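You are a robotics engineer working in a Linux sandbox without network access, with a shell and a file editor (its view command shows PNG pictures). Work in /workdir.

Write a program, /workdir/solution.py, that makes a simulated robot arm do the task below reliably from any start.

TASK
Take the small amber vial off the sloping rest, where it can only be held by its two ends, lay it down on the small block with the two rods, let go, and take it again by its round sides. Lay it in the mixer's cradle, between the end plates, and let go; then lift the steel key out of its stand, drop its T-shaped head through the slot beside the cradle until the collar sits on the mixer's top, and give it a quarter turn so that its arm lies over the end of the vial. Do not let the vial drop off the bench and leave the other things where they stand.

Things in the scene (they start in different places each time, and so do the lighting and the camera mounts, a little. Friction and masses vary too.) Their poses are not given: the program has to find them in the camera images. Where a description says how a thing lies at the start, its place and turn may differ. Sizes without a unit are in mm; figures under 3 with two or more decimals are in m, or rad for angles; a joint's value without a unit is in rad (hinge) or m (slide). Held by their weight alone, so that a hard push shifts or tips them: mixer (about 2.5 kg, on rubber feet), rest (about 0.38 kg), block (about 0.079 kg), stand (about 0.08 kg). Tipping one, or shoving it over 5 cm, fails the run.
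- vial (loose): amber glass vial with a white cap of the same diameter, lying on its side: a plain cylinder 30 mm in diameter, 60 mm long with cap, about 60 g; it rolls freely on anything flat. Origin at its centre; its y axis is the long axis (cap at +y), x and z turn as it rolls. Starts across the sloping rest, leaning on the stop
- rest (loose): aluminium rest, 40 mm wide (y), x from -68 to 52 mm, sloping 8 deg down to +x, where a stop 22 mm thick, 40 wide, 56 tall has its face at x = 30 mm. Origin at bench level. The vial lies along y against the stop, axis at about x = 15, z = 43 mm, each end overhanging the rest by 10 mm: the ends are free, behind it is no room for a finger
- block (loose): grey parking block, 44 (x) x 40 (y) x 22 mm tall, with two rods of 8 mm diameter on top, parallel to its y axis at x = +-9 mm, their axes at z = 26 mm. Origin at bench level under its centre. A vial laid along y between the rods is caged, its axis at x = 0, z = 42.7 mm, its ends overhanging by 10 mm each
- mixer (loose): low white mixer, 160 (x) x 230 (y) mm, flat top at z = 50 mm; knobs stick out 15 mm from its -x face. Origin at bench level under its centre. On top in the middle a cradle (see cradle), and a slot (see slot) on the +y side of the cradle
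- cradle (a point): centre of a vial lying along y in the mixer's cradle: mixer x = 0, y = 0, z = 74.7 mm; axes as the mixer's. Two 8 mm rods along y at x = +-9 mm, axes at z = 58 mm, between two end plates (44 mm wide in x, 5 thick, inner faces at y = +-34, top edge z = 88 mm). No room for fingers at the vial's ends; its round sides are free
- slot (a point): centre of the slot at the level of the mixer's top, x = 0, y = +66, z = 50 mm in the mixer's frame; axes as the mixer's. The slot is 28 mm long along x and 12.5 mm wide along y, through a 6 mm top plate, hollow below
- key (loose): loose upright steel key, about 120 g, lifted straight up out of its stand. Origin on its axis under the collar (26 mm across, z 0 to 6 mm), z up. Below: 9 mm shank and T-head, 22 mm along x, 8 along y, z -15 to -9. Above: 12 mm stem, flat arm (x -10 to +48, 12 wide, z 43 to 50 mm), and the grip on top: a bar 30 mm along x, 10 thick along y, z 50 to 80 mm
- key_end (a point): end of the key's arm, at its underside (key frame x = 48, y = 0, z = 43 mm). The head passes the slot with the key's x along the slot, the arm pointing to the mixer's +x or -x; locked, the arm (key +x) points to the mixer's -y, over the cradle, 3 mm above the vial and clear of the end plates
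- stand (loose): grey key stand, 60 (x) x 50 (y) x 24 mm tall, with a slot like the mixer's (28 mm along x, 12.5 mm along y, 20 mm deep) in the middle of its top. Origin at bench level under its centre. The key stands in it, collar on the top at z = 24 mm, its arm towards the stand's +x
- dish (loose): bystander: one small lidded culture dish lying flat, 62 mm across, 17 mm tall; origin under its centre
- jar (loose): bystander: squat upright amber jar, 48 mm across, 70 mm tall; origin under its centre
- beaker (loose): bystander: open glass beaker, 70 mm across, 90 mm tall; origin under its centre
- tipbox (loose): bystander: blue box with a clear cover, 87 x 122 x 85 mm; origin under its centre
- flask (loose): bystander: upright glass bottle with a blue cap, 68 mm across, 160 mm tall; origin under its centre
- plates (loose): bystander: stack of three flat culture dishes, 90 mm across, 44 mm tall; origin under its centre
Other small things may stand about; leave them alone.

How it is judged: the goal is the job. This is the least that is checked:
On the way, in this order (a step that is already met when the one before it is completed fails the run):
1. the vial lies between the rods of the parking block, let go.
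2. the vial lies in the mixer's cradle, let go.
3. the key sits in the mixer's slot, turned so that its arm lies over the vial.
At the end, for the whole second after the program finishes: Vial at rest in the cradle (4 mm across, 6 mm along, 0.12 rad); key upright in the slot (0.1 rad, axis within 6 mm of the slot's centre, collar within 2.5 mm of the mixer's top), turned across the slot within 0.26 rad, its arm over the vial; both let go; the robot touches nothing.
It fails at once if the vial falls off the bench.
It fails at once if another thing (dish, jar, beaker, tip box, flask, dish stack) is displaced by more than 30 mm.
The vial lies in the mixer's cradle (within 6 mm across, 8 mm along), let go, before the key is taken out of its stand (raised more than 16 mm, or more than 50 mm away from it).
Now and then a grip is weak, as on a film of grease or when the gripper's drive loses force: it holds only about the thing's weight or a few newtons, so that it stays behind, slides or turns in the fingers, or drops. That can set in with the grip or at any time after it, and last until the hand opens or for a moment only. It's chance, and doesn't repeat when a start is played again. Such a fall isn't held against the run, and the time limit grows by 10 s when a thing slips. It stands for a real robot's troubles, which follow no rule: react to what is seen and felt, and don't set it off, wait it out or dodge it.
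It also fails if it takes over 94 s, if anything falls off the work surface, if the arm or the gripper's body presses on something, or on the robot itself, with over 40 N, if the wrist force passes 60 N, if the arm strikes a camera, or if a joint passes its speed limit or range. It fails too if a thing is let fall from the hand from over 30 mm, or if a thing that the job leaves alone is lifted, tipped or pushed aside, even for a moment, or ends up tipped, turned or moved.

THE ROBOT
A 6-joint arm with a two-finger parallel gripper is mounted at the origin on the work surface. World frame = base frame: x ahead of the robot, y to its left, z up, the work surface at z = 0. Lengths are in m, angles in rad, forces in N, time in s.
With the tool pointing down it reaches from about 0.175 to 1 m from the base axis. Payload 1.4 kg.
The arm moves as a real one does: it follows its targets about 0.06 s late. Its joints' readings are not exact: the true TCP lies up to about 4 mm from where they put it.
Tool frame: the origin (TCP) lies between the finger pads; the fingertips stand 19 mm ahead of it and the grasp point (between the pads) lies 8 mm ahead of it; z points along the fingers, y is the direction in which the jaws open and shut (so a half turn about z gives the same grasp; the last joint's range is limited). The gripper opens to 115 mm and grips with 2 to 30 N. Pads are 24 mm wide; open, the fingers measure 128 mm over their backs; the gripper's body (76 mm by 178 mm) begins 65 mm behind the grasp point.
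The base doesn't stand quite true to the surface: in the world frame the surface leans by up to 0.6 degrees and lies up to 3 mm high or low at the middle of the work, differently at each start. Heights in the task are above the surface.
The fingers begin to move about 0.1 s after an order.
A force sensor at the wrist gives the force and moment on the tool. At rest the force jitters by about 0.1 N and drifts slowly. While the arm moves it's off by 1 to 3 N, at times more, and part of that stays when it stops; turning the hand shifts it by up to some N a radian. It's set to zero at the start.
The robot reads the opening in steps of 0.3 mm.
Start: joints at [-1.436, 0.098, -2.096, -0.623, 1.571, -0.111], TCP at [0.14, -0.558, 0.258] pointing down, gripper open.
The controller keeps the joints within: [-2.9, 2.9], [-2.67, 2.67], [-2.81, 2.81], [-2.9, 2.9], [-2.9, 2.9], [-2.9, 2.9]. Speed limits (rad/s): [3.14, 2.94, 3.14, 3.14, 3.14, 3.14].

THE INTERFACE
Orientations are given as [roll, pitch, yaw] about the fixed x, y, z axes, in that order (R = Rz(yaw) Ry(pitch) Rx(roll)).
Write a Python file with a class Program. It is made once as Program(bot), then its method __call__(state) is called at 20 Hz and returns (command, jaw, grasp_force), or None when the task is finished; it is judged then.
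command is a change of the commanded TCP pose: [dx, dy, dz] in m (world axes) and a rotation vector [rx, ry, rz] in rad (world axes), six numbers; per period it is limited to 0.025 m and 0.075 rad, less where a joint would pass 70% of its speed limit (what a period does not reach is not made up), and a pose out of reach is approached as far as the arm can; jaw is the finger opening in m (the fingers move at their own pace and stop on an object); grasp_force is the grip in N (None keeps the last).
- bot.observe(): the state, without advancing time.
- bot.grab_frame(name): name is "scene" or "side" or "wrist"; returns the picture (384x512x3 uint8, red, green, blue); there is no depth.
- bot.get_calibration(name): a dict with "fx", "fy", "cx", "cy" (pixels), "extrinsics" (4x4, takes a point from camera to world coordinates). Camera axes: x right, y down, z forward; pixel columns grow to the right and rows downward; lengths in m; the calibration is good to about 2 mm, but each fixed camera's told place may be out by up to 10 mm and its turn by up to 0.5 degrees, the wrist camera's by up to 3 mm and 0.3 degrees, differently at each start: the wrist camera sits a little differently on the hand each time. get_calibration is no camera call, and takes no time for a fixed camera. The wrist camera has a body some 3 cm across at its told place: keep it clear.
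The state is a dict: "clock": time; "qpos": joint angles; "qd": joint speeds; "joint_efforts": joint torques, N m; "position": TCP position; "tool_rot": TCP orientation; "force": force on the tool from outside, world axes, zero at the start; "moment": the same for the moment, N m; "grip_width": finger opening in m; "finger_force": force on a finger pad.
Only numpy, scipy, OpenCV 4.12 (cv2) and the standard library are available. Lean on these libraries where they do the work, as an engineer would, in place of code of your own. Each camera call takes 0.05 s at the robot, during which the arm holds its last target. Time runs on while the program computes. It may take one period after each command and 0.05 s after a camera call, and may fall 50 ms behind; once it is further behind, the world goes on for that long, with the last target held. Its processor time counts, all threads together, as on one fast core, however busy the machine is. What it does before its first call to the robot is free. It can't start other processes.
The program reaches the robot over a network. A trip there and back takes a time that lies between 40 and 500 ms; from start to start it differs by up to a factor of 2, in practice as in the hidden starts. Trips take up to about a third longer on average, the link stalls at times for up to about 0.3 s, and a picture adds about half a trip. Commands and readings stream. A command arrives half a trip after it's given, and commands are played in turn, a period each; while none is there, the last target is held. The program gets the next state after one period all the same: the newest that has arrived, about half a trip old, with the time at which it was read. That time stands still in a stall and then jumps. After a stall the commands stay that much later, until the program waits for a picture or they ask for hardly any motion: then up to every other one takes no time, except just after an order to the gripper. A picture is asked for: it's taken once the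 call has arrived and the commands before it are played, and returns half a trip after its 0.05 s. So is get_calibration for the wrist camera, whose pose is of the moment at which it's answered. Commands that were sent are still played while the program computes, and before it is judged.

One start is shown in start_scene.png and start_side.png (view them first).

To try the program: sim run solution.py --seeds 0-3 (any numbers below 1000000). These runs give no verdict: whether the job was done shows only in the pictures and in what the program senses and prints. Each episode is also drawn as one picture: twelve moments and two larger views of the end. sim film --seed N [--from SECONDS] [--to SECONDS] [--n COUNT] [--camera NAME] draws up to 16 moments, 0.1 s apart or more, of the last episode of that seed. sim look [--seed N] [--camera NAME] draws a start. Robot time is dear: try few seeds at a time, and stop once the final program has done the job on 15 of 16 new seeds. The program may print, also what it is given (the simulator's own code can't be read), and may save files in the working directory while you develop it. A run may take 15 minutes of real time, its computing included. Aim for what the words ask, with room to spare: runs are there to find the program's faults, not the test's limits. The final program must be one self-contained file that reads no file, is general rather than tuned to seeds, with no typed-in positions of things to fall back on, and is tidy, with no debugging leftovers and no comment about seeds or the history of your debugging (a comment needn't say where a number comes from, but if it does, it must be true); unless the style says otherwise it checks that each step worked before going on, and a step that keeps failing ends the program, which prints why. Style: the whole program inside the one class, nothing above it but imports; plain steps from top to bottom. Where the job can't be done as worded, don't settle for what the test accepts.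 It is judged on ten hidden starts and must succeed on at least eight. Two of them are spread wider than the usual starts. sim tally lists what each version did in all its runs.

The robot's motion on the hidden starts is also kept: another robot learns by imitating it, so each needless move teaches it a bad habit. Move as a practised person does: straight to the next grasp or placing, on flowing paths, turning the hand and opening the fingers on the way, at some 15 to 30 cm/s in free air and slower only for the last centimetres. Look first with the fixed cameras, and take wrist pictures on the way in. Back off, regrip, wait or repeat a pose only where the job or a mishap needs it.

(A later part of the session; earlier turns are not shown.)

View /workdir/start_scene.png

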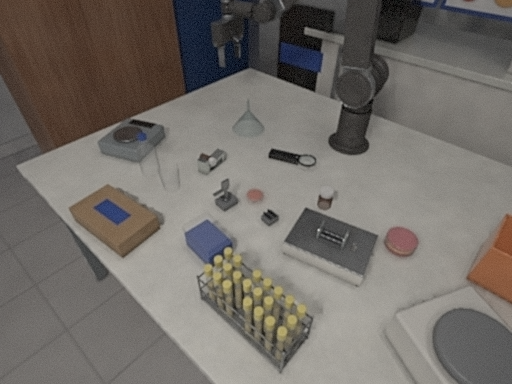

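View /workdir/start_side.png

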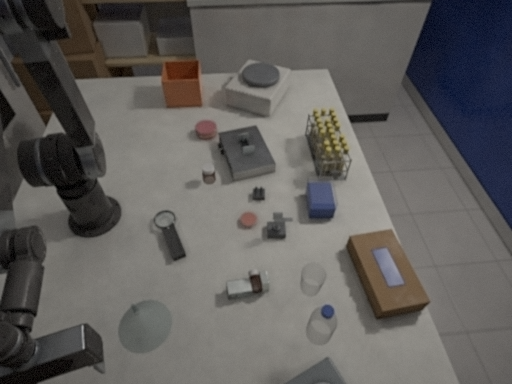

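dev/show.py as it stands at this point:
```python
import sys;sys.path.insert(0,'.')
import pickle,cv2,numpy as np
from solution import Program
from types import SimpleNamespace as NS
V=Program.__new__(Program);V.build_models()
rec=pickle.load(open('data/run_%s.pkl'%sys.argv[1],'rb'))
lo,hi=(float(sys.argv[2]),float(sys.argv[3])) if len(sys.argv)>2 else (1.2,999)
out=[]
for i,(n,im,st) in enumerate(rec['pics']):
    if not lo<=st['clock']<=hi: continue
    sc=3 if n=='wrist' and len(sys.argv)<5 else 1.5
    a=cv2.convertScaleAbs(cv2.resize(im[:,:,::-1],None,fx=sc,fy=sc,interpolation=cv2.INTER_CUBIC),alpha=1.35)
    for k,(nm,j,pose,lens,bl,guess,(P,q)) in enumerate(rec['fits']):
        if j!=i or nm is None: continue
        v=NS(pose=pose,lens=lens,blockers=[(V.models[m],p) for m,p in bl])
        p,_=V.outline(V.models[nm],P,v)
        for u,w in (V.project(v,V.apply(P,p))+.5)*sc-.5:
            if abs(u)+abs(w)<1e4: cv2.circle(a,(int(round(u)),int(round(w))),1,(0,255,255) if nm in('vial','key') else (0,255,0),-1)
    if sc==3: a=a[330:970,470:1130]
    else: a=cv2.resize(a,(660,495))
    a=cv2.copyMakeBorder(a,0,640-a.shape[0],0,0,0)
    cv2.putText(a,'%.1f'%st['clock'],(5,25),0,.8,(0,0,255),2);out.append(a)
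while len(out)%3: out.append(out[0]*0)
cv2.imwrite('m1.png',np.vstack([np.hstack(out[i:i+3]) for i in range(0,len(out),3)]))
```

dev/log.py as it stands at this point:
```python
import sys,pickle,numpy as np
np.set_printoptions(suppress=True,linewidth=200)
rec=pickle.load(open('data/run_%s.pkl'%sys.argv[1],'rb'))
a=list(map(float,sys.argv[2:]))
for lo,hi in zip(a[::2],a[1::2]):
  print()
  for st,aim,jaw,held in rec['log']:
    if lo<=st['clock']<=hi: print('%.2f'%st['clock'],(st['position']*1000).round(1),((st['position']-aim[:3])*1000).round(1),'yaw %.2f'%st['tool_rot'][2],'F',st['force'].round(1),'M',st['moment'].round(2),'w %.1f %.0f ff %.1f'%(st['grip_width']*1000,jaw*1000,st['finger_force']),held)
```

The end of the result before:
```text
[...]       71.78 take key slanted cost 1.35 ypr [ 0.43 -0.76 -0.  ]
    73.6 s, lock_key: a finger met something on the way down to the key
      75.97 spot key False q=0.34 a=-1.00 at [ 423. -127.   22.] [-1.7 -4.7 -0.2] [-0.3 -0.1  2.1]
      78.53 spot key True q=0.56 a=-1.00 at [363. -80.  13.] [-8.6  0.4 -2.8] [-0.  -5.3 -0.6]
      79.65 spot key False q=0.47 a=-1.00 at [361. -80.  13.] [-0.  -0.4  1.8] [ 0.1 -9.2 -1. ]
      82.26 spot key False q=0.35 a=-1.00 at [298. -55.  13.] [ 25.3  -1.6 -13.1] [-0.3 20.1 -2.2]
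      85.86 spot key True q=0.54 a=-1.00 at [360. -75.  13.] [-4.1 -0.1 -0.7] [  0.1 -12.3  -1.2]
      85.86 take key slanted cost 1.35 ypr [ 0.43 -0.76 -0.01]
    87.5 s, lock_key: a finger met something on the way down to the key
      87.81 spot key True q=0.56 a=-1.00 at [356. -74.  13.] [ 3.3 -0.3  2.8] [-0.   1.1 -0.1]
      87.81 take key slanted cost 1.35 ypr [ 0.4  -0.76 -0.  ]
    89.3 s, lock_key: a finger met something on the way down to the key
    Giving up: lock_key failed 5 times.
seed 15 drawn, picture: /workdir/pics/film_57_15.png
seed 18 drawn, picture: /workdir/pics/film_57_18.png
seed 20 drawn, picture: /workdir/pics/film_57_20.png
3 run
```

```bash
cd /workdir; python3 dev/show.py 18 9 41 wide; python3 -c "
import cv2,numpy as np
a=cv2.imread('m1.png');a=np.vstack([a[i:i+495] for i in range(0,a.shape[0],640)]);cv2.imwrite('m2.png',a)"; python3 dev/show.py 20 25 48 wide; python3 dev/log.py 18 10.4 14.8 | cut -c1-140; python3 dev/log.py 20 72.8 73.3; python3 - <<'E'
import pickle,numpy as np
np.set_printoptions(suppress=True,linewidth=200)
r=pickle.load(open('/workdir/data/run_20.pkl','rb'))
for st,aim,j,h in r['log']:
    if np.linalg.norm(st['force'])>25 or abs(st['qd']).max()>2.1: print(st['clock'],st['position'].round(3),aim.round(2),st['force'].round(),st['qpos'].round(2),st['qd'].round(1))
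r=pickle.load(open('/workdir/data/run_18.pkl','rb'))
for f in r['fits']:
    t=r['pics'][f[1]][2]['clock']
    if 9<t<42: print(round(t,1),f[0],(f[-1][0][:3,3]*1000).round(),round(f[-1][1],2))
E
```

View /workdir/m1.png

View /workdir/m2.png

```text

10.45 [534.  -32.9  55.5] [-0.3 -0.2 -0.3] yaw 1.80 F [ 0.6 -0.4  0.1] M [ 0.02 -0.01  0.02] w 41.6 0 ff 0.0 None
10.50 [534.1 -32.9  55.8] [-0.1 -0.1  0. ] yaw 1.80 F [ 0.8 -0.3  0. ] M [ 0.03 -0.    0.03] w 35.0 0 ff 0.0 None
10.55 [534.2 -32.9  56. ] [-0.  -0.2  0.2] yaw 1.80 F [ 0.7 -0.2 -0.5] M [ 0.02 -0.01  0.02] w 29.8 0 ff 14.0 None
10.58 [534.2 -32.9  56. ] [-0.  -0.2  0.1] yaw 1.80 F [ 0.6 -0.2 -0.6] M [0.03 0.   0.02] w 29.8 0 ff 14.0 vial
10.65 [534.2 -32.9  56. ] [-0.  -0.2 -0.6] yaw 1.80 F [ 0.6 -0.1 -0.6] M [0.02 0.   0.02] w 29.8 0 ff 14.0 vial
10.69 [534.2 -32.9  56. ] [-0.  -0.2 -2.5] yaw 1.80 F [ 0.6 -0.2 -0.6] M [0.03 0.01 0.02] w 29.8 0 ff 14.0 vial
10.75 [534.2 -32.9  56. ] [-0.1 -0.2 -6. ] yaw 1.80 F [ 0.7 -0.1 -0.7] M [ 0.02 -0.    0.02] w 29.8 0 ff 7.8 vial
10.80 [534.3 -32.9  56.2] [ 0.  -0.1 -5.7] yaw 1.80 F [ 0.6 -0.1 -0.7] M [0.02 0.01 0.03] w 29.8 0 ff 3.9 None
10.86 [534.3 -32.8  56.8] [ 0.  -0.1 -4.7] yaw 1.80 F [ 0.9 -0.2 -0.6] M [ 0.03 -0.    0.02] w 29.8 0 ff 3.6 None
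10.90 [534.  -32.7  57.9] [-0.2 -0.  -3. ] yaw 1.80 F [ 0.8 -0.4 -0.9] M [ 0.03 -0.01  0.03] w 29.8 0 ff 3.6 None
10.96 [534.3 -32.7  61. ] [ 0.  -0.   1.1] yaw 1.80 F [ 0.7 -0.4 -0.8] M [0.03 0.01 0.03] w 29.8 0 ff 4.0 None
11.01 [535.2 -32.8  63.4] [ 1.  -0.1  4.7] yaw 1.80 F [ 1.2 -0.8 -0. ] M [ 0.02 -0.04  0.03] w 29.8 0 ff 4.0 None
11.05 [535.4 -32.8  63.9] [ 1.2 -0.1  6.4] yaw 1.80 F [ 0.9 -0.4 -0.2] M [ 0.03 -0.02  0.02] w 29.8 0 ff 4.0 None
11.11 [535.4 -32.8  63.2] [ 1.1 -0.1  6.6] yaw 1.80 F [ 1.1 -0.5 -0.3] M [ 0.02 -0.01  0.04] w 29.8 0 ff 4.0 None
11.16 [535.2 -32.8  61.8] [ 0.9 -0.   5.8] yaw 1.80 F [ 0.7 -0.6 -0.3] M [ 0.03 -0.01  0.03] w 29.8 0 ff 4.0 None
11.20 [534.8 -32.7  60.2] [0.6 0.  4.4] yaw 1.80 F [ 0.8 -0.4 -0.1] M [0.01 0.   0.02] w 29.8 0 ff 4.0 None
11.25 [534.4 -32.6  58.1] [0.1 0.1 2.3] yaw 1.80 F [ 0.6 -0.3 -0.2] M [0.02 0.01 0.03] w 29.8 0 ff 4.0 None
11.30 [534.4 -32.7  56.8] [0.2 0.  1. ] yaw 1.80 F [-1.  -0.8  7.8] M [-0.03  0.35  0.05] w 29.8 46 ff 4.0 None
11.35 [534.4 -32.7  56. ] [0.2 0.  0.2] yaw 1.80 F [-0.9 -1.   8.1] M [-0.04  0.28  0.05] w 29.8 46 ff 4.0 None
11.40 [534.4 -32.7  55.6] [ 0.2  0.  -0.2] yaw 1.80 F [-1.  -0.8  8. ] M [-0.02  0.31  0.05] w 29.8 46 ff 4.0 None
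11.45 [534.4 -32.7  55.6] [ 0.2  0.  -0.2] yaw 1.80 F [-1.  -0.8  7.6] M [-0.03  0.33  0.05] w 29.8 46 ff 4.0 None
11.51 [534.4 -32.7  55.5] [ 0.2  0.  -0.2] yaw 1.80 F [ 1.  -0.6  0.7] M [ 0.02 -0.01  0.03] w 30.2 46 ff 0.1 None
11.54 [534.1 -32.6  55.3] [ 0.   0.  -0.1] yaw 1.80 F [ 0.1 -0.3 -0.2] M [0.03 0.03 0.03] w 32.6 46 ff 0.0 None
11.79 [533.9 -32.6  55.1] [-0.2  0.1 -0.3] yaw 1.80 F [ 0.6 -0.5 -0. ] M [0.02 0.01 0.03] w 45.8 46 ff 0.0 None
11.84 [533.9 -32.6  55.1] [-0.3  0.1 -0.3] yaw 1.80 F [ 0.6 -0.5  0. ] M [0.02 0.01 0.03] w 45.8 46 ff 0.0 None
11.88 [533.9 -32.6  55.1] [-0.3  0.2 -0.3] yaw 1.80 F [ 0.5 -0.5  0. ] M [ 0.02 -0.    0.03] w 46.2 46 ff 0.0 None
11.92 [533.9 -32.6  55.1] [-0.4  0.3 -0.3] yaw 1.80 F [ 0.7 -0.5 -0. ] M [ 0.02 -0.    0.03] w 46.2 46 ff 0.0 None
11.98 [533.9 -32.6  55.1] [-0.5  0.3 -0.3] yaw 1.80 F [ 0.6 -0.6  0.1] M [0.02 0.   0.03] w 46.2 46 ff 0.0 None
12.04 [533.9 -32.5  55.1] [-0.6  0.4 -0.3] yaw 1.80 F [ 0.6 -0.5  0.1] M [0.01 0.   0.02] w 46.2 46 ff 0.0 None
12.09 [533.9 -32.6  55.1] [-0.6  0.4 -0.3] yaw 1.80 F [ 0.6 -0.4 -0.1] M [0.03 0.01 0.03] w 46.2 46 ff 0.0 None
12.12 [534.1 -32.7  55.3] [-0.4  0.3 -0.1] yaw 1.80 F [ 0.7 -0.5 -0.1] M [0.02 0.01 0.03] w 46.2 46 ff 0.0 None
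12.19 [534.4 -32.8  55.5] [-0.1  0.2  0.2] yaw 1.80 F [ 0.8 -0.4  0. ] M [0.02 0.01 0.03] w 46.2 0 ff 0.0 None
12.24 [534.4 -32.9  55.6] [-0.   0.1  0.3] yaw 1.80 F [ 0.7 -0.7 -0.1] M [0.02 0.   0.03] w 46.2 0 ff 0.0 None
12.29 [534.5 -32.9  55.7] [0.1 0.  0.4] yaw 1.80 F [ 0.7 -0.5 -0.1] M [ 0.03 -0.    0.03] w 46.2 0 ff 0.0 None
12.33 [534.6 -33.   55.7] [0.1 0.  0.4] yaw 1.80 F [ 0.6 -0.4  0. ] M [0.03 0.   0.02] w 46.2 0 ff 0.0 None
12.39 [534.5 -33.   55.6] [0.  0.  0.3] yaw 1.80 F [ 0.6 -0.4 -0.1] M [ 0.03 -0.    0.03] w 45.8 0 ff 0.0 None
12.43 [534.5 -33.   55.6] [ 0.  -0.   0.2] yaw 1.80 F [ 0.7 -0.3 -0.1] M [0.02 0.   0.02] w 42.7 0 ff 0.0 None
12.48 [534.5 -33.   55.5] [ 0.  -0.   0.2] yaw 1.80 F [ 0.5 -0.4  0.1] M [0.02 0.   0.03] w 36.1 0 ff 0.0 None
12.53 [534.5 -32.9  55.5] [0.  0.  0.1] yaw 1.80 F [ 0.4 -0.4  0.3] M [0.02 0.05 0.03] w 29.8 0 ff 14.1 None
12.58 [534.5 -33.   55.5] [ 0.  0. -0.] yaw 1.80 F [ 0.2 -0.5  0.7] M [-0.01  0.1   0.03] w 29.8 0 ff 14.0 vial
12.64 [534.5 -32.9  55.5] [ 0.   0.  -0.7] yaw 1.80 F [ 0.2 -0.5  0.6] M [0.   0.08 0.02] w 29.8 0 ff 14.0 vial
12.68 [534.5 -32.9  55.5] [ 0.   0.  -2.6] yaw 1.80 F [ 0.1 -0.6  0.7] M [-0.01  0.1   0.02] w 29.8 0 ff 14.0 vial
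12.73 [534.5 -32.9  55.5] [ 0.   0.  -6.1] yaw 1.80 F [ 0.1 -0.5  0.7] M [-0.01  0.09  0.02] w 29.8 0 ff 14.0 vial
12.79 [534.5 -33.   55.5] [  0.    0.  -11.8] yaw 1.80 F [ 0.1 -0.5  0.6] M [-0.01  0.09  0.03] w 29.8 0 ff 14.0 vial
12.84 [534.3 -32.9  55.6] [ -0.2   0.1 -19.8] yaw 1.80 F [ 1.  -0.5 -0.9] M [ 0.03 -0.03  0.02] w 29.8 0 ff 14.0 vial
12.88 [533.9 -32.8  56. ] [ -0.5   0.1 -29.7] yaw 1.80 F [ 1.2 -0.8 -1.1] M [ 0.02 -0.01  0.03] w 29.8 0 ff 14.0 vial
12.93 [533.1 -32.7  58.3] [ -1.3   0.2 -39.3] yaw 1.80 F [ 0.4 -0.2 -1.7] M [ 0.02 -0.    0.03] w 29.8 0 ff 14.0 vial
12.99 [532.5 -32.6  63.9] [ -1.9  -0.3 -46.1] yaw 1.80 F [ 0.3 -0.6 -1.1] M [0.02 0.01 0.03] w 29.8 0 ff 14.0 vial
13.04 [532.3 -32.6  71.7] [ -2.   -2.2 -50.1] yaw 1.80 F [ 0.3 -0.7 -1.3] M [0.03 0.   0.02] w 29.8 0 ff 14.0 vial
13.08 [532.3 -32.6  80.2] [ -1.9  -6.1 -51.6] yaw 1.80 F [ 0.5 -0.3 -1.1] M [ 0.02 -0.    0.03] w 29.8 0 ff 14.0 vial
13.13 [532.4 -32.5  92.3] [ -1.5 -12.6 -46.9] yaw 1.80 F [ 0.4 -0.8 -0.9] M [ 0.03 -0.01  0.03] w 29.8 0 ff 14.0 vial
13.18 [532.5 -32.  105.6] [ -1.  -21.5 -38.3] yaw 1.80 F [ 1.1 -1.4 -0.8] M [-0.   -0.01  0.03] w 29.8 0 ff 14.0 vial
13.22 [532.8 -30.9 117. ] [ -0.1 -31.9 -29.3] yaw 1.80 F [ 1.2 -0.7 -0.5] M [-0.03  0.01  0.04] w 29.8 0 ff 14.0 vial
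13.28 [533.7 -27.2 131.7] [  1.4 -41.3 -15.5] yaw 1.79 F [ 0.9 -1.7  0.7] M [-0.03  0.01  0.02] w 29.8 0 ff 14.0 vial
13.34 [534.6 -20.2 143. ] [  2.9 -48.1  -4.4] yaw 1.77 F [ 1.2 -1.3  1. ] M [-0.05 -0.02  0.03] w 29.8 0 ff 14.0 vial
13.36 [534.7 -17.5 145.4] [  3.6 -59.4  -2. ] yaw 1.76 F [ 0.9 -1.1  0.6] M [-0.04 -0.01  0.03] w 29.8 0 ff 14.0 vial
13.36 [534.7 -17.5 145.4] [  4.3 -73.4  -2. ] yaw 1.76 F [ 0.9 -1.1  0.6] M [-0.04 -0.01  0.03] w 29.8 0 ff 14.0 vial
13.49 [533.8  11.8 152. ] [  4.  -58.1   4.6] yaw 1.70 F [1.  2.5 0.1] M [0.23 0.   0.03] w 29.8 0 ff 14.0 vial
13.53 [533.2  16.4 151.3] [  4.1 -67.5   3.9] yaw 1.70 F [ 1.2 -1.6 -0.3] M [-0.06  0.    0.04] w 29.8 0 ff 14.0 vial
13.58 [532.5  24.  150.2] [  4.  -73.8   2.8] yaw 1.67 F [ 1.1 -1.9 -0.6] M [-0.11 -0.    0.04] w 29.8 0 ff 14.0 vial
13.64 [531.3  38.8 149.1] [  3.4 -72.9   1.7] yaw 1.63 F [ 0.7 -0.7  0.1] M [-0.02 -0.    0.02] w 29.8 0 ff 14.0 vial
13.69 [530.   53.2 148.4] [  2.7 -71.9   1. ] yaw 1.60 F [ 0.8 -0.4 -0.2] M [0.03 0.01 0.04] w 29.8 0 ff 14.0 vial
13.70 [529.8  55.7 148.3] [  3.1 -81.7   0.9] yaw 1.59 F [ 0.2 -0.7 -0.5] M [0.03 0.01 0.04] w 29.8 0 ff 14.0 vial
13.70 [529.8  55.7 148.3] [  3.6 -92.3   0.9] yaw 1.59 F [ 0.2 -0.7 -0.5] M [0.03 0.01 0.04] w 29.8 0 ff 14.0 vial
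13.70 [529.8  55.7 148.3] [   4.  -101.1    0.9] yaw 1.59 F [ 0.2 -0.7 -0.5] M [0.03 0.01 0.04] w 29.8 0 ff 14.0 vial
13.88 [527.2 107.4 148.4] [  1.7 -56.1   1. ] yaw 1.48 F [ 0.1  2.8 -0.3] M [0.26 0.03 0.02] w 29.8 0 ff 14.0 vial
13.94 [527.2 116.4 148.5] [  1.9 -52.2   1.1] yaw 1.46 F [ 0.6 -1.6 -0.1] M [-0.04 -0.02  0.04] w 31.9 0 ff 0.0 vial
13.99 [526.6 125.8 148.5] [  1.5 -46.6   1.1] yaw 1.44 F [ 0.5 -1.4 -0. ] M [-0.03 -0.    0.03] w 33.3 0 ff 0.0 vial
14.04 [525.9 137.2 148.4] [  1.  -37.9   1. ] yaw 1.41 F [ 0.1 -0.4  0.2] M [0.03 0.   0.03] w 33.7 0 ff 0.0 vial
14.08 [525.6 146.5 148.5] [  0.7 -30.5   1.1] yaw 1.39 F [ 0.6 -1.1  0.6] M [0.06 0.01 0.02] w 33.7 0 ff 0.0 vial
14.13 [525.3 156.1 148.5] [  0.5 -22.1   1.1] yaw 1.38 F [ 0.1 -0.2  0.1] M [0.07 0.   0.02] w 33.7 0 ff 0.0 vial
14.19 [525.1 164.5 148.5] [  0.3 -14.1   1.1] yaw 1.37 F [ 0.6 -0.5 -0.1] M [ 0.07 -0.01  0.03] w 29.5 0 ff 0.0 vial
14.23 [524.9 169.  148.5] [  0.1 -10.1   1.1] yaw 1.37 F [ 0.6 -0.6 -0. ] M [0.05 0.   0.03] w 23.9 46 ff 0.0 None
14.28 [524.7 172.3 148.4] [-0.  -7.1  1. ] yaw 1.36 F [ 0.5 -0.2 -0.1] M [0.06 0.   0.02] w 18.0 46 ff 0.0 None
14.33 [524.6 175.4 148.2] [-0.2 -4.2  0.8] yaw 1.36 F [ 0.5 -0.4 -0.2] M [ 0.04 -0.01  0.02] w 9.0 46 ff 0.0 None
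14.39 [524.6 177.3 148. ] [-0.2 -2.5  0.6] yaw 1.36 F [ 0.5 -0.5 -0. ] M [0.04 0.   0.03] w 2.8 46 ff 0.0 None
14.44 [524.6 178.2 147.8] [-0.2 -1.6  0.4] yaw 1.36 F [ 0.5 -0.5  0.1] M [ 0.04 -0.01  0.03] w 1.0 46 ff 0.0 None
14.48 [524.6 178.5 147.7] [-0.2 -1.3  0.3] yaw 1.36 F [ 0.7 -0.6 -0.1] M [ 0.03 -0.01  0.03] w 0.3 46 ff 0.0 None
14.54 [524.7 178.7 147.6] [-0.1 -1.   0.2] yaw 1.36 F [ 0.7 -0.7  0. ] M [0.02 0.   0.02] w 0.7 46 ff 0.0 None
14.59 [524.7 178.9 147.5] [-0.1 -0.8  0.2] yaw 1.36 F [ 0.6 -0.6 -0. ] M [ 0.03 -0.01  0.03] w 4.9 46 ff 0.0 None
14.64 [524.7 179.2 147.5] [-0.1 -0.6  0.1] yaw 1.36 F [ 0.5 -0.5 -0. ] M [ 0.02 -0.01  0.02] w 11.5 46 ff 0.0 None
14.68 [524.7 179.3 147.6] [-0.  -0.5  0.2] yaw 1.36 F [ 0.6 -0.5 -0.1] M [ 0.03 -0.01  0.02] w 17.7 46 ff 0.0 None
14.74 [524.8 179.4 147.5] [ 0.  -0.4  0.1] yaw 1.36 F [ 0.5 -0.6 -0.2] M [ 0.02 -0.01  0.02] w 26.7 46 ff 0.0 None
14.78 [524.8 179.4 147.5] [ 0.  -0.3  0.1] yaw 1.36 F [ 0.5 -0.6 -0.1] M [ 0.02 -0.01  0.03] w 33.3 46 ff 0.0 None

72.83 [ 335.6 -126.7   26.5] [ 41.7 -19.3 -11. ] yaw 0.39 F [-0.5 -1.1 -1.1] M [-0.16  0.37 -0.03] w 47.9 48 ff 0.0 None
72.88 [ 335.7 -126.5   23.8] [ 41.8 -19.1 -13.8] yaw 0.39 F [-4.5 -2.6  9.1] M [-0.14 -0.34 -0.12] w 47.9 48 ff 5.6 None
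72.93 [ 336.  -126.6   23.4] [ 42.1 -19.2 -14.9] yaw 0.40 F [-12.6   1.1  16.3] M [0.55 0.14 0.48] w 47.9 48 ff 8.6 None
72.98 [ 335.9 -126.5   23.4] [ 42.  -19.1 -16.7] yaw 0.40 F [-11.1  -0.1  16.1] M [ 0.35 -0.08  0.31] w 47.9 48 ff 8.5 None
73.03 [ 335.9 -126.6   23.5] [ 42.  -19.2 -19.7] yaw 0.40 F [-10.2   1.3  11.8] M [0.5  0.31 0.46] w 47.9 48 ff 6.3 None
73.08 [ 335.9 -126.7   23.8] [ 42.  -19.3 -24.3] yaw 0.40 F [-6.7  1.4  6.9] M [0.39 0.36 0.39] w 47.9 48 ff 3.9 None
73.12 [ 335.9 -126.9   24.3] [ 41.9 -19.4 -30. ] yaw 0.40 F [-1.9  0.5  0.8] M [0.1  0.35 0.16] w 47.9 48 ff 0.9 None
73.17 [ 335.9 -127.1   25.9] [ 42.  -19.7 -35.6] yaw 0.40 F [-0.4 -0.7 -1.5] M [-0.13  0.38 -0.02] w 47.9 48 ff 0.0 None
73.23 [ 336.1 -127.4   30.3] [ 42.2 -20.  -38.4] yaw 0.39 F [-1.  -1.  -1.2] M [-0.15  0.37 -0.02] w 47.9 48 ff 0.0 None
73.28 [ 336.1 -127.4   35. ] [ 42.2 -19.9 -40.3] yaw 0.39 F [-0.6 -1.7 -1.6] M [-0.14  0.35 -0.02] w 47.9 48 ff 0.0 None
42.6583 [ 0.359 -0.107  0.102] [ 0.33 -0.1   0.13  0.81 -0.72 -0.  ] [-1. -1. -1.] [-0.82  0.65 -2.81 -2.14  2.28 -1.19] [-0.  -1.4  0.   2.2  0.1 -1.1]
42.7083 [ 0.36  -0.107  0.105] [ 0.33 -0.1   0.13  0.88 -0.71 -0.  ] [-0. -1. -1.] [-0.82  0.57 -2.81 -2.03  2.29 -1.25] [-0.  -1.5  0.   2.2  0.1 -1.2]
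42.7667 [ 0.361 -0.108  0.109] [ 0.33 -0.1   0.13  0.95 -0.71 -0.  ] [ 0. -1. -0.] [-0.82  0.49 -2.81 -1.9   2.3  -1.33] [-0.  -1.4  0.   2.2  0.1 -1.3]
42.8083 [ 0.361 -0.108  0.111] [ 0.33 -0.1   0.13  1.02 -0.7  -0.  ] [-0. -1. -1.] [-0.83  0.43 -2.81 -1.81  2.3  -1.38] [-0.  -1.3  0.1  2.2  0.  -1.3]
42.8583 [ 0.361 -0.108  0.111] [ 0.33 -0.11  0.13  1.08 -0.69 -0.  ] [-1. -1. -0.] [-0.83  0.37 -2.8  -1.7   2.3  -1.45] [-0.  -1.2  0.2  2.2 -0.  -1.4]
42.9083 [ 0.361 -0.108  0.111] [ 0.33 -0.11  0.13  1.15 -0.69 -0.  ] [-0. -1. -1.] [-0.83  0.32 -2.79 -1.59  2.3  -1.52] [ 0.  -1.1  0.2  2.2 -0.1 -1.4]
42.9583 [ 0.361 -0.109  0.111] [ 0.33 -0.11  0.13  1.22 -0.68 -0.  ] [-0. -1. -1.] [-0.83  0.27 -2.78 -1.48  2.29 -1.59] [ 0.  -1.   0.3  2.2 -0.1 -1.4]
43.0167 [ 0.361 -0.109  0.11 ] [ 0.33 -0.11  0.12  1.28 -0.67 -0.  ] [-0. -1. -1.] [-0.82  0.21 -2.76 -1.35  2.29 -1.67] [ 0.1 -0.9  0.4  2.2 -0.2 -1.5]
43.0583 [ 0.362 -0.11   0.11 ] [ 0.33 -0.11  0.12  1.35 -0.67 -0.  ] [-0. -1. -0.] [-0.82  0.18 -2.75 -1.26  2.28 -1.74] [ 0.1 -0.8  0.4  2.2 -0.2 -1.5]
46.3417 [ 0.368 -0.119  0.137] [ 0.35 -0.11  0.14  0.71 -0.72  0.01] [-1. -1. -1.] [-0.82  0.07 -2.74 -1.2   2.28 -1.68] [-0.1  0.7 -0.4 -2.2  0.2  1.6]
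46.4 [ 0.368 -0.119  0.137] [ 0.35 -0.11  0.14  0.64 -0.73  0.01] [-1. -1. -1.] [-0.83  0.12 -2.76 -1.33  2.29 -1.58] [-0.1  0.9 -0.4 -2.2  0.1  1.5]
46.45 [ 0.368 -0.119  0.136] [ 0.35 -0.11  0.14  0.58 -0.74  0.01] [-1. -1. -1.] [-0.83  0.17 -2.78 -1.44  2.29 -1.51] [-0.   1.  -0.3 -2.2  0.   1.5]
46.4917 [ 0.368 -0.119  0.135] [ 0.35 -0.12  0.14  0.51 -0.74  0.01] [-1. -1. -1.] [-0.83  0.21 -2.79 -1.53  2.29 -1.45] [-0.   1.1 -0.2 -2.2 -0.   1.4]
46.55 [ 0.368 -0.119  0.135] [ 0.35 -0.12  0.14  0.45 -0.75  0.01] [-0. -1. -1.] [-0.83  0.27 -2.8  -1.66  2.29 -1.37] [ 0.   1.1 -0.2 -2.2 -0.1  1.4]
46.6 [ 0.368 -0.12   0.134] [ 0.35 -0.12  0.14  0.4  -0.75  0.01] [-1. -1. -1.] [-0.83  0.33 -2.81 -1.77  2.29 -1.3 ] [ 0.   1.2 -0.1 -2.2 -0.1  1.4]
46.65 [ 0.368 -0.12   0.134] [ 0.35 -0.12  0.14  0.36 -0.75  0.01] [-1. -1. -1.] [-0.83  0.39 -2.81 -1.87  2.28 -1.23] [ 0.1  1.2 -0.  -2.2 -0.2  1.4]
46.6917 [ 0.369 -0.121  0.133] [ 0.35 -0.12  0.14  0.34 -0.76  0.01] [-1. -2. -1.] [-0.82  0.44 -2.81 -1.97  2.27 -1.17] [ 0.1  1.3  0.  -2.2 -0.2  1.4]
67.175 [ 0.365 -0.122  0.133] [ 0.34 -0.12  0.14  0.7  -0.76 -0.  ] [-1. -1. -1.] [-0.83  0.34 -2.81 -1.79  2.27 -1.23] [-0.1 -1.3  0.   2.2  0.2 -1.3]
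67.2333 [ 0.365 -0.122  0.136] [ 0.34 -0.12  0.14  0.77 -0.76 -0.  ] [-1. -1. -1.] [-0.84  0.26 -2.81 -1.66  2.28 -1.31] [-0.1 -1.3  0.1  2.2  0.2 -1.4]
67.2917 [ 0.365 -0.124  0.139] [ 0.34 -0.12  0.14  0.84 -0.76 -0.  ] [-1. -1. -1.] [-0.84  0.19 -2.79 -1.53  2.29 -1.4 ] [-0.1 -1.1  0.2  2.2  0.1 -1.5]
67.3417 [ 0.365 -0.125  0.14 ] [ 0.34 -0.12  0.14  0.9  -0.76 -0.  ] [-0. -1. -0.] [-0.85  0.14 -2.78 -1.42  2.29 -1.47] [-0.1 -0.9  0.3  2.2  0.1 -1.5]
67.3917 [ 0.366 -0.125  0.141] [ 0.34 -0.12  0.14  0.97 -0.76 -0.  ] [-0. -1. -1.] [-0.85  0.1  -2.76 -1.31  2.3  -1.55] [-0.  -0.8  0.4  2.2  0.  -1.6]
67.4417 [ 0.365 -0.126  0.14 ] [ 0.34 -0.12  0.14  1.04 -0.76 -0.  ] [-0. -1. -0.] [-0.85  0.06 -2.74 -1.2   2.3  -1.63] [-0.  -0.7  0.4  2.2 -0.1 -1.7]
67.4917 [ 0.365 -0.126  0.14 ] [ 0.34 -0.12  0.14  1.11 -0.76 -0.  ] [-1. -2. -1.] [-0.85  0.03 -2.72 -1.09  2.29 -1.72] [ 0.  -0.5  0.5  2.2 -0.1 -1.7]
70.95 [ 0.339 -0.137  0.136] [ 0.32 -0.13  0.13  0.63 -0.76 -0.  ] [-1. -1. -1.] [-0.93 -0.   -2.77 -1.1   2.29 -1.75] [-0.1  0.6 -0.5 -2.2  0.1  1.6]
70.9917 [ 0.338 -0.136  0.135] [ 0.32 -0.13  0.13  0.57 -0.76 -0.  ] [-1. -1. -0.] [-0.93  0.03 -2.8  -1.19  2.29 -1.68] [-0.1  0.7 -0.5 -2.2  0.1  1.6]
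71.0417 [ 0.339 -0.137  0.135] [ 0.32 -0.13  0.13  0.51 -0.76 -0.  ] [ -4.   5. -16.] [-0.94  0.07 -2.81 -1.3   2.29 -1.6 ] [-0.   1.   0.  -2.4  0.1  1.6]
71.0833 [ 0.343 -0.142  0.136] [ 0.32 -0.13  0.13  0.47 -0.76 -0.  ] [-1. -1.  0.] [-0.93  0.12 -2.81 -1.39  2.29 -1.54] [ 0.1  1.2  0.  -2.2 -0.   1.5]
71.1417 [ 0.348 -0.147  0.135] [ 0.31 -0.13  0.13  0.44 -0.76 -0.  ] [-0. -2.  1.] [-0.93  0.19 -2.81 -1.52  2.29 -1.45] [ 0.1  1.3 -0.  -2.2 -0.1  1.5]
80.6833 [ 0.352 -0.134  0.107] [ 0.33 -0.13  0.13  0.58 -0.73  0.  ] [-0. -1. -1.] [-0.87  0.53 -2.81 -1.99  2.24 -1.17] [-0.1 -1.4  0.   2.2  0.1 -1.3]
80.7333 [ 0.352 -0.135  0.11 ] [ 0.32 -0.13  0.13  0.65 -0.73  0.  ] [-0. -1. -1.] [-0.88  0.45 -2.81 -1.88  2.25 -1.23] [-0.1 -1.4  0.   2.2  0.1 -1.3]
80.7833 [ 0.352 -0.135  0.112] [ 0.32 -0.13  0.13  0.72 -0.72  0.  ] [-1. -1. -0.] [-0.88  0.38 -2.81 -1.77  2.25 -1.3 ] [-0.1 -1.3  0.1  2.2  0.1 -1.4]
80.8333 [ 0.352 -0.136  0.114] [ 0.32 -0.13  0.13  0.79 -0.71  0.  ] [-1. -1. -0.] [-0.88  0.32 -2.8  -1.66  2.25 -1.37] [-0.  -1.2  0.2  2.2  0.  -1.4]
80.875 [ 0.352 -0.136  0.114] [ 0.32 -0.13  0.13  0.85 -0.71  0.  ] [-1. -1. -0.] [-0.88  0.28 -2.79 -1.57  2.25 -1.43] [-0.  -1.1  0.2  2.2 -0.  -1.5]
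80.925 [ 0.352 -0.137  0.114] [ 0.32 -0.13  0.13  0.92 -0.7   0.  ] [-0. -1. -1.] [-0.88  0.23 -2.78 -1.46  2.25 -1.51] [ 0.  -0.9  0.3  2.2 -0.1 -1.5]
80.975 [ 0.352 -0.138  0.114] [ 0.32 -0.13  0.13  0.99 -0.7   0.  ] [-0. -1. -1.] [-0.88  0.18 -2.76 -1.35  2.24 -1.59] [ 0.  -0.9  0.4  2.2 -0.2 -1.6]
85.1 [ 0.328 -0.143  0.12 ] [ 0.31 -0.13  0.12  0.43 -0.75 -0.  ] [-1. -1. -0.] [-0.95  0.06 -2.8  -1.21  2.24 -1.69] [-0.1  0.8 -0.5 -2.2  0.2  1.5]
85.15 [ 0.329 -0.144  0.121] [ 0.3  -0.13  0.12  0.42 -0.76 -0.  ] [ 1. -4.  5.] [-0.96  0.11 -2.81 -1.32  2.25 -1.62] [-0.1  1.1  0.  -2.2  0.3  1.5]
85.2083 [ 0.335 -0.15   0.121] [ 0.3  -0.12  0.12  0.41 -0.76 -0.  ] [-2.  2. -1.] [-0.96  0.18 -2.81 -1.45  2.26 -1.53] [ 0.   1.4  0.1 -2.2  0.1  1.5]
85.25 [ 0.339 -0.154  0.119] [ 0.3  -0.12  0.12  0.41 -0.76 -0.  ] [-1. -1. -1.] [-0.95  0.24 -2.81 -1.54  2.26 -1.47] [ 0.1  1.4 -0.  -2.2  0.   1.4]
85.3 [ 0.341 -0.155  0.116] [ 0.3  -0.12  0.12  0.41 -0.76 -0.  ] [-1. -1. -1.] [-0.95  0.31 -2.81 -1.65  2.26 -1.4 ] [ 0.1  1.4 -0.  -2.2 -0.   1.4]
86.75 [ 0.329 -0.12   0.034] [ 0.29 -0.11  0.04  0.43 -0.76 -0.01] [ 2.  3. 31.] [-0.92  1.05 -2.76 -2.44  2.27 -1.23] [ 0.   0.5  0.2 -0.6  0.2  0. ]
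86.8 [ 0.33  -0.12   0.033] [ 0.29 -0.11  0.04  0.43 -0.76 -0.01] [ 3. -0. 50.] [-0.92  1.07 -2.75 -2.46  2.28 -1.22] [-0.   0.3  0.1 -0.3  0.1  0. ]
86.85 [ 0.331 -0.12   0.032] [ 0.29 -0.11  0.04  0.43 -0.76 -0.01] [-0. -1. 61.] [-0.92  1.08 -2.75 -2.48  2.28 -1.22] [-0.   0.2  0.1 -0.2  0.   0. ]
86.9 [ 0.331 -0.12   0.032] [ 0.29 -0.11  0.05  0.43 -0.76 -0.01] [ 2. -1. 59.] [-0.92  1.09 -2.75 -2.48  2.29 -1.22] [ 0. -0. -0.  0. -0.  0.]
86.9583 [ 0.331 -0.12   0.032] [ 0.29 -0.11  0.05  0.43 -0.76 -0.01] [ 7.  4. 46.] [-0.92  1.08 -2.75 -2.48  2.28 -1.22] [ 0.  -0.1 -0.   0.2 -0.  -0. ]
87.0 [ 0.33  -0.12   0.032] [ 0.29 -0.11  0.06  0.43 -0.76 -0.01] [ 5.  4. 38.] [-0.92  1.08 -2.75 -2.47  2.28 -1.22] [-0.  -0.2 -0.1  0.2 -0.1 -0. ]
88.5667 [ 0.309 -0.108  0.032] [ 0.29 -0.1   0.04  0.4  -0.76 -0.  ] [-7. -2. 34.] [-0.95  1.16 -2.8  -2.57  2.27 -1.24] [-0.   0.3  0.1 -0.4  0.1 -0. ]
88.625 [ 0.309 -0.108  0.032] [ 0.29 -0.1   0.04  0.4  -0.76 -0.  ] [-9. -3. 43.] [-0.95  1.17 -2.79 -2.58  2.28 -1.24] [ 0.   0.1  0.  -0.1  0.  -0. ]
88.6667 [ 0.309 -0.108  0.032] [ 0.29 -0.1   0.04  0.4  -0.76 -0.  ] [-8. -0. 38.] [-0.95  1.17 -2.79 -2.59  2.28 -1.24] [ 0. -0. -0.  0. -0. -0.]
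88.7167 [ 0.309 -0.108  0.032] [ 0.29 -0.1   0.05  0.4  -0.76 -0.  ] [-4.  4. 29.] [-0.95  1.17 -2.8  -2.58  2.28 -1.24] [-0.  -0.1 -0.   0.1 -0.  -0. ]
11.7 vial [534. -33.  44.] 0.82
15.2 vial [528. 197.  74.] 0.58
16.2 vial [537. -35.  43.] 0.65
16.2 vial [529. 196.  74.] 0.7
18.4 vial [522.  78.  65.] 0.43
19.6 vial [512.  84.  65.] 0.38
22.2 vial [561. 100.  65.] 0.3
27.4 vial [561. 108.  65.] 0.89
33.5 vial [522. -17. 124.] 0.93
33.5 vial [523. -17. 125.] 0.93
33.5 block [535. -34.  -0.] 0.86
35.1 vial [535. -34.  44.] 0.88
39.2 vial [524. 179. 138.] 0.84
39.2 vial [524. 179. 138.] 0.84
39.2 mixer [523. 195.   2.] 0.69
40.8 vial [522. 195.  78.] 0.84
```

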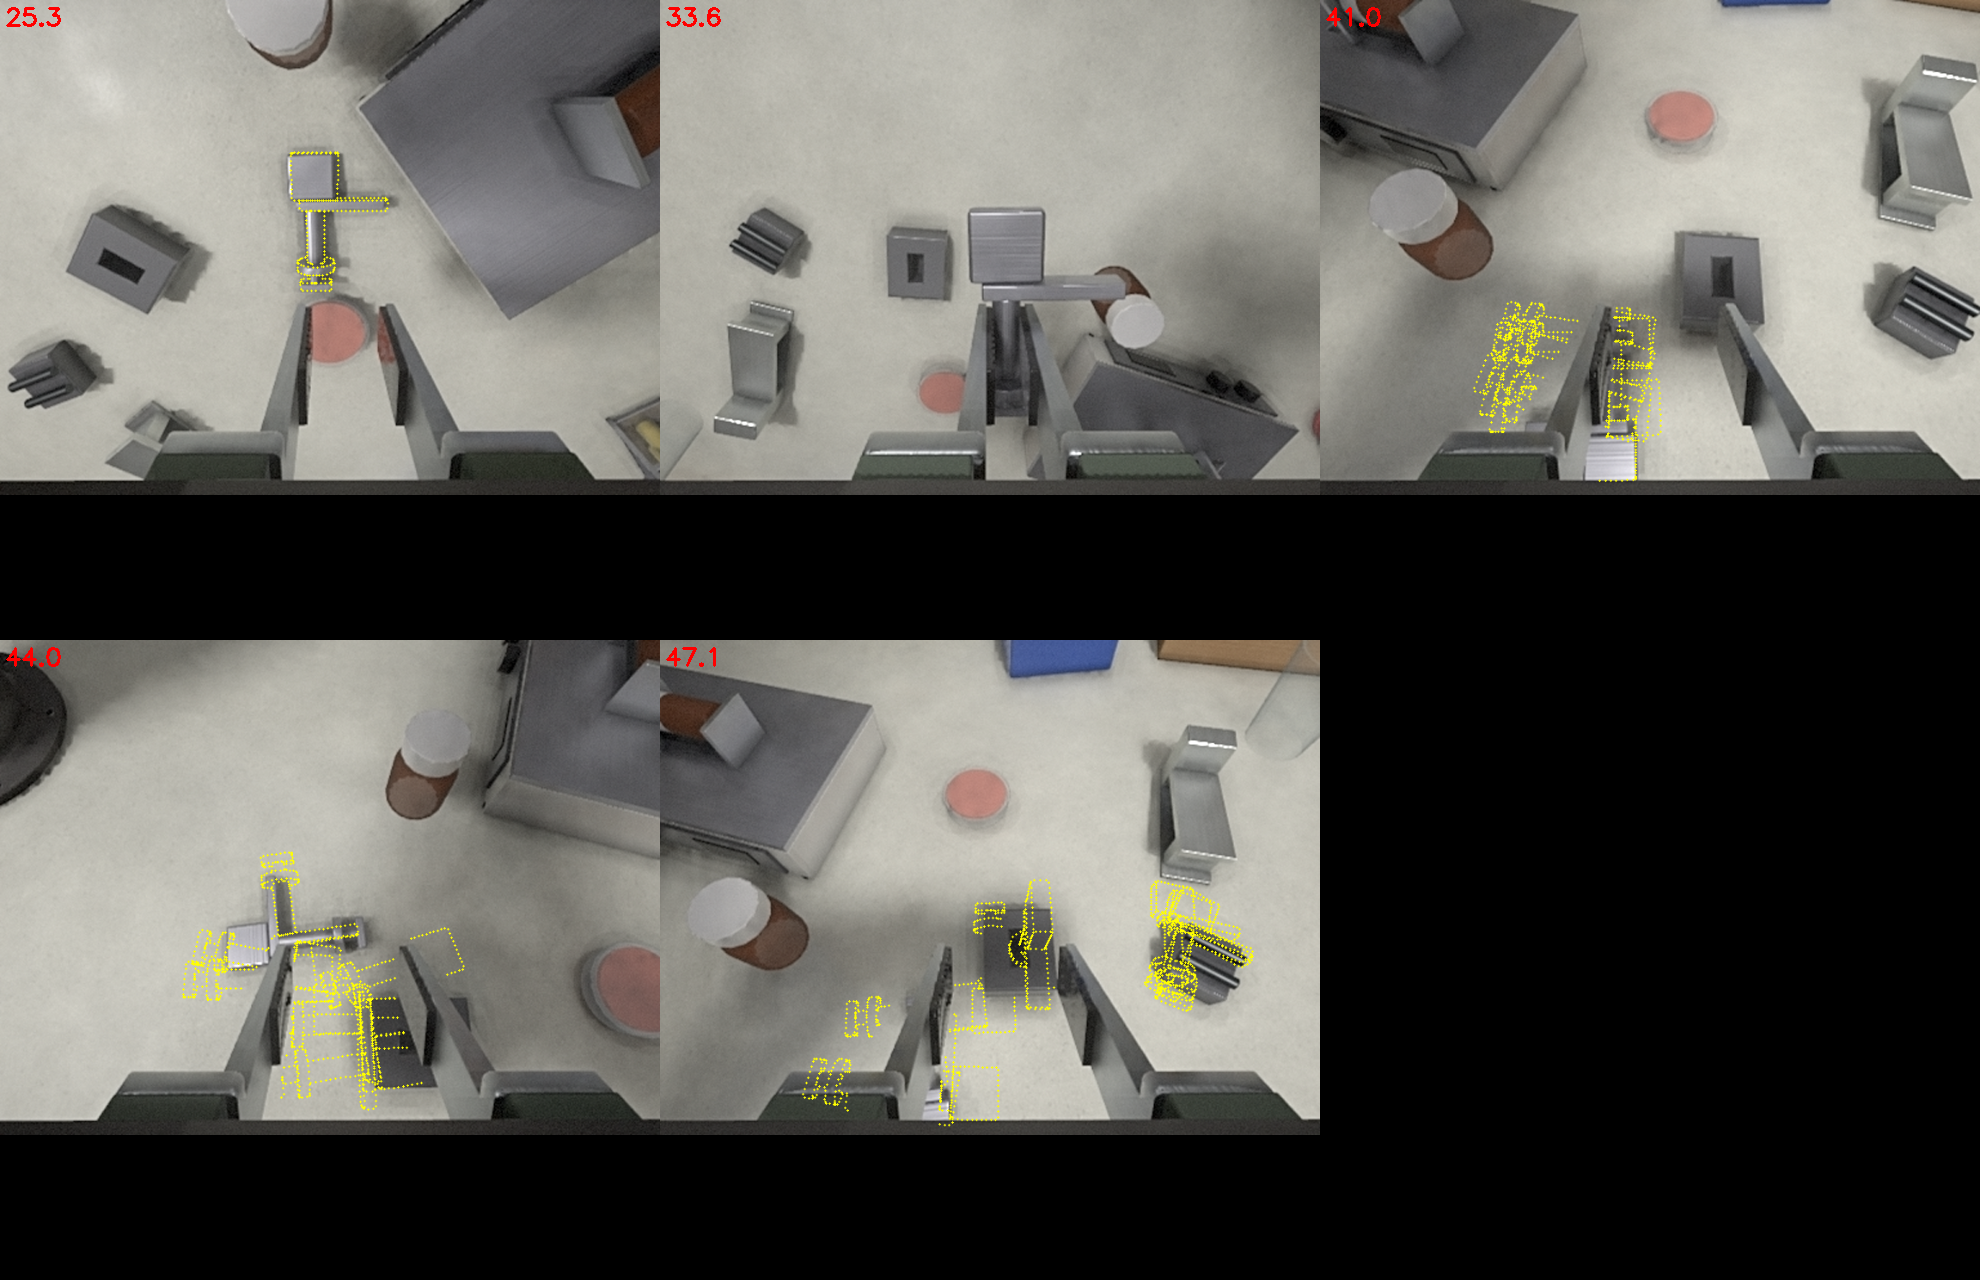

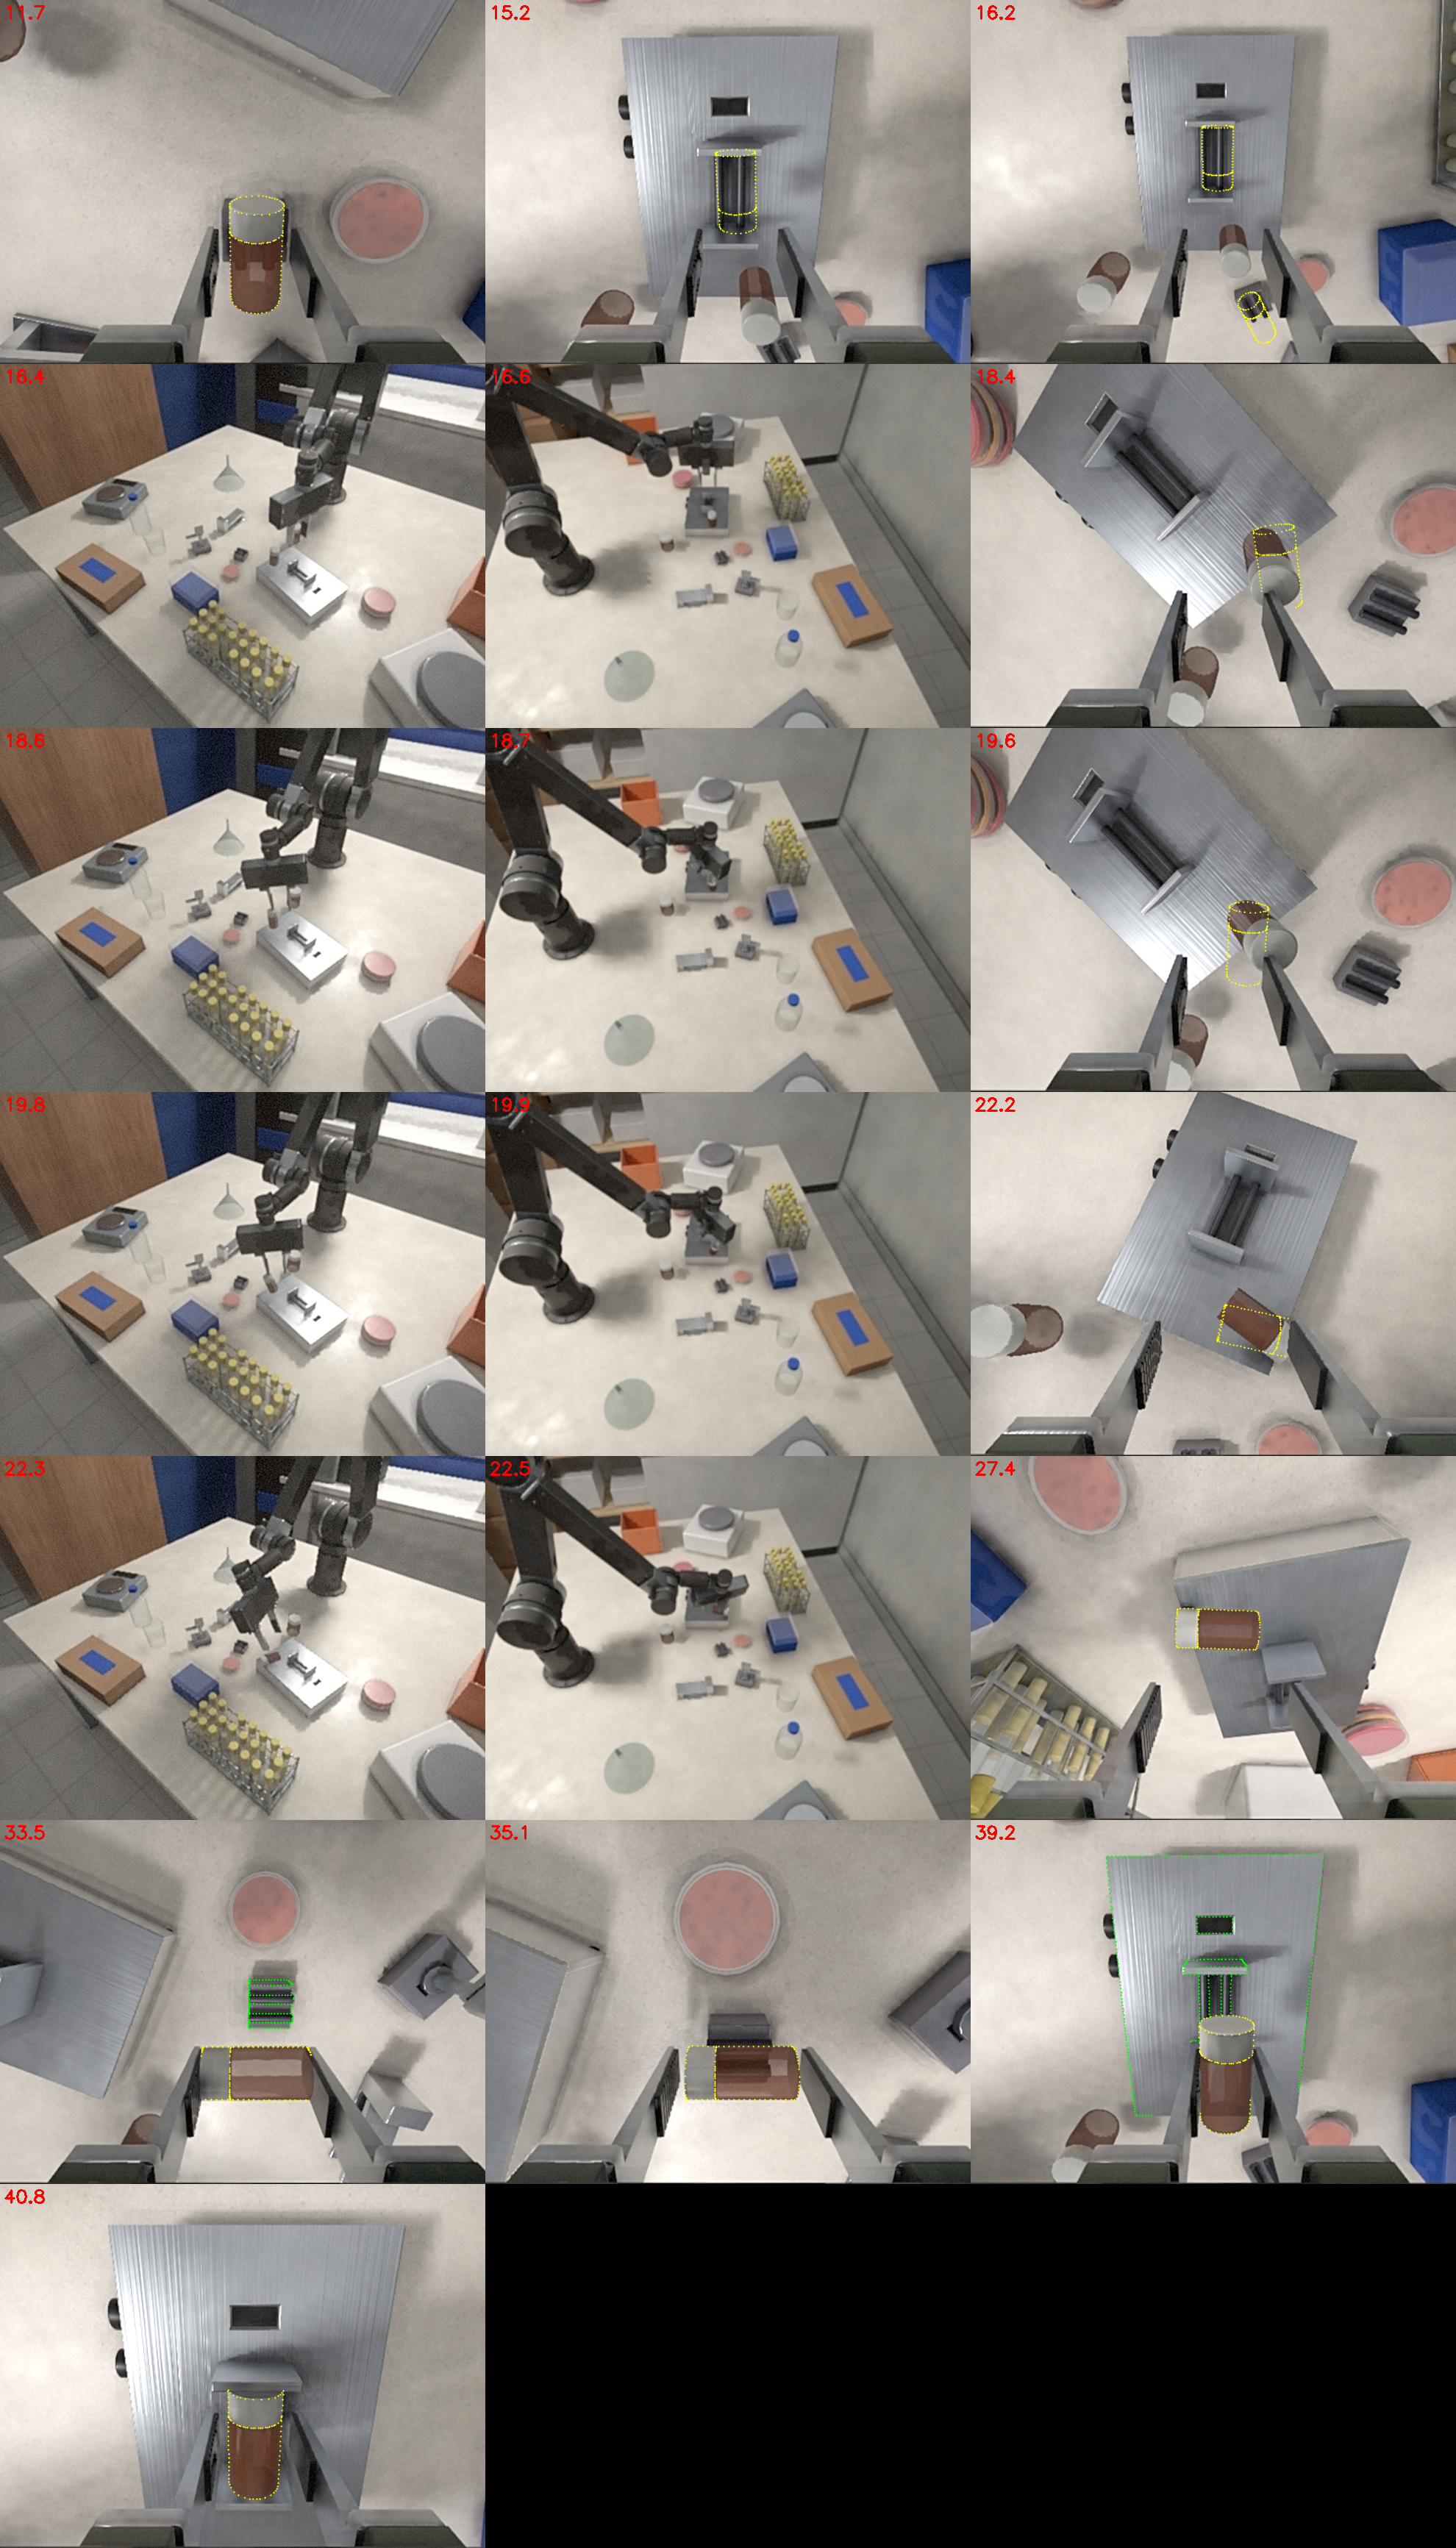

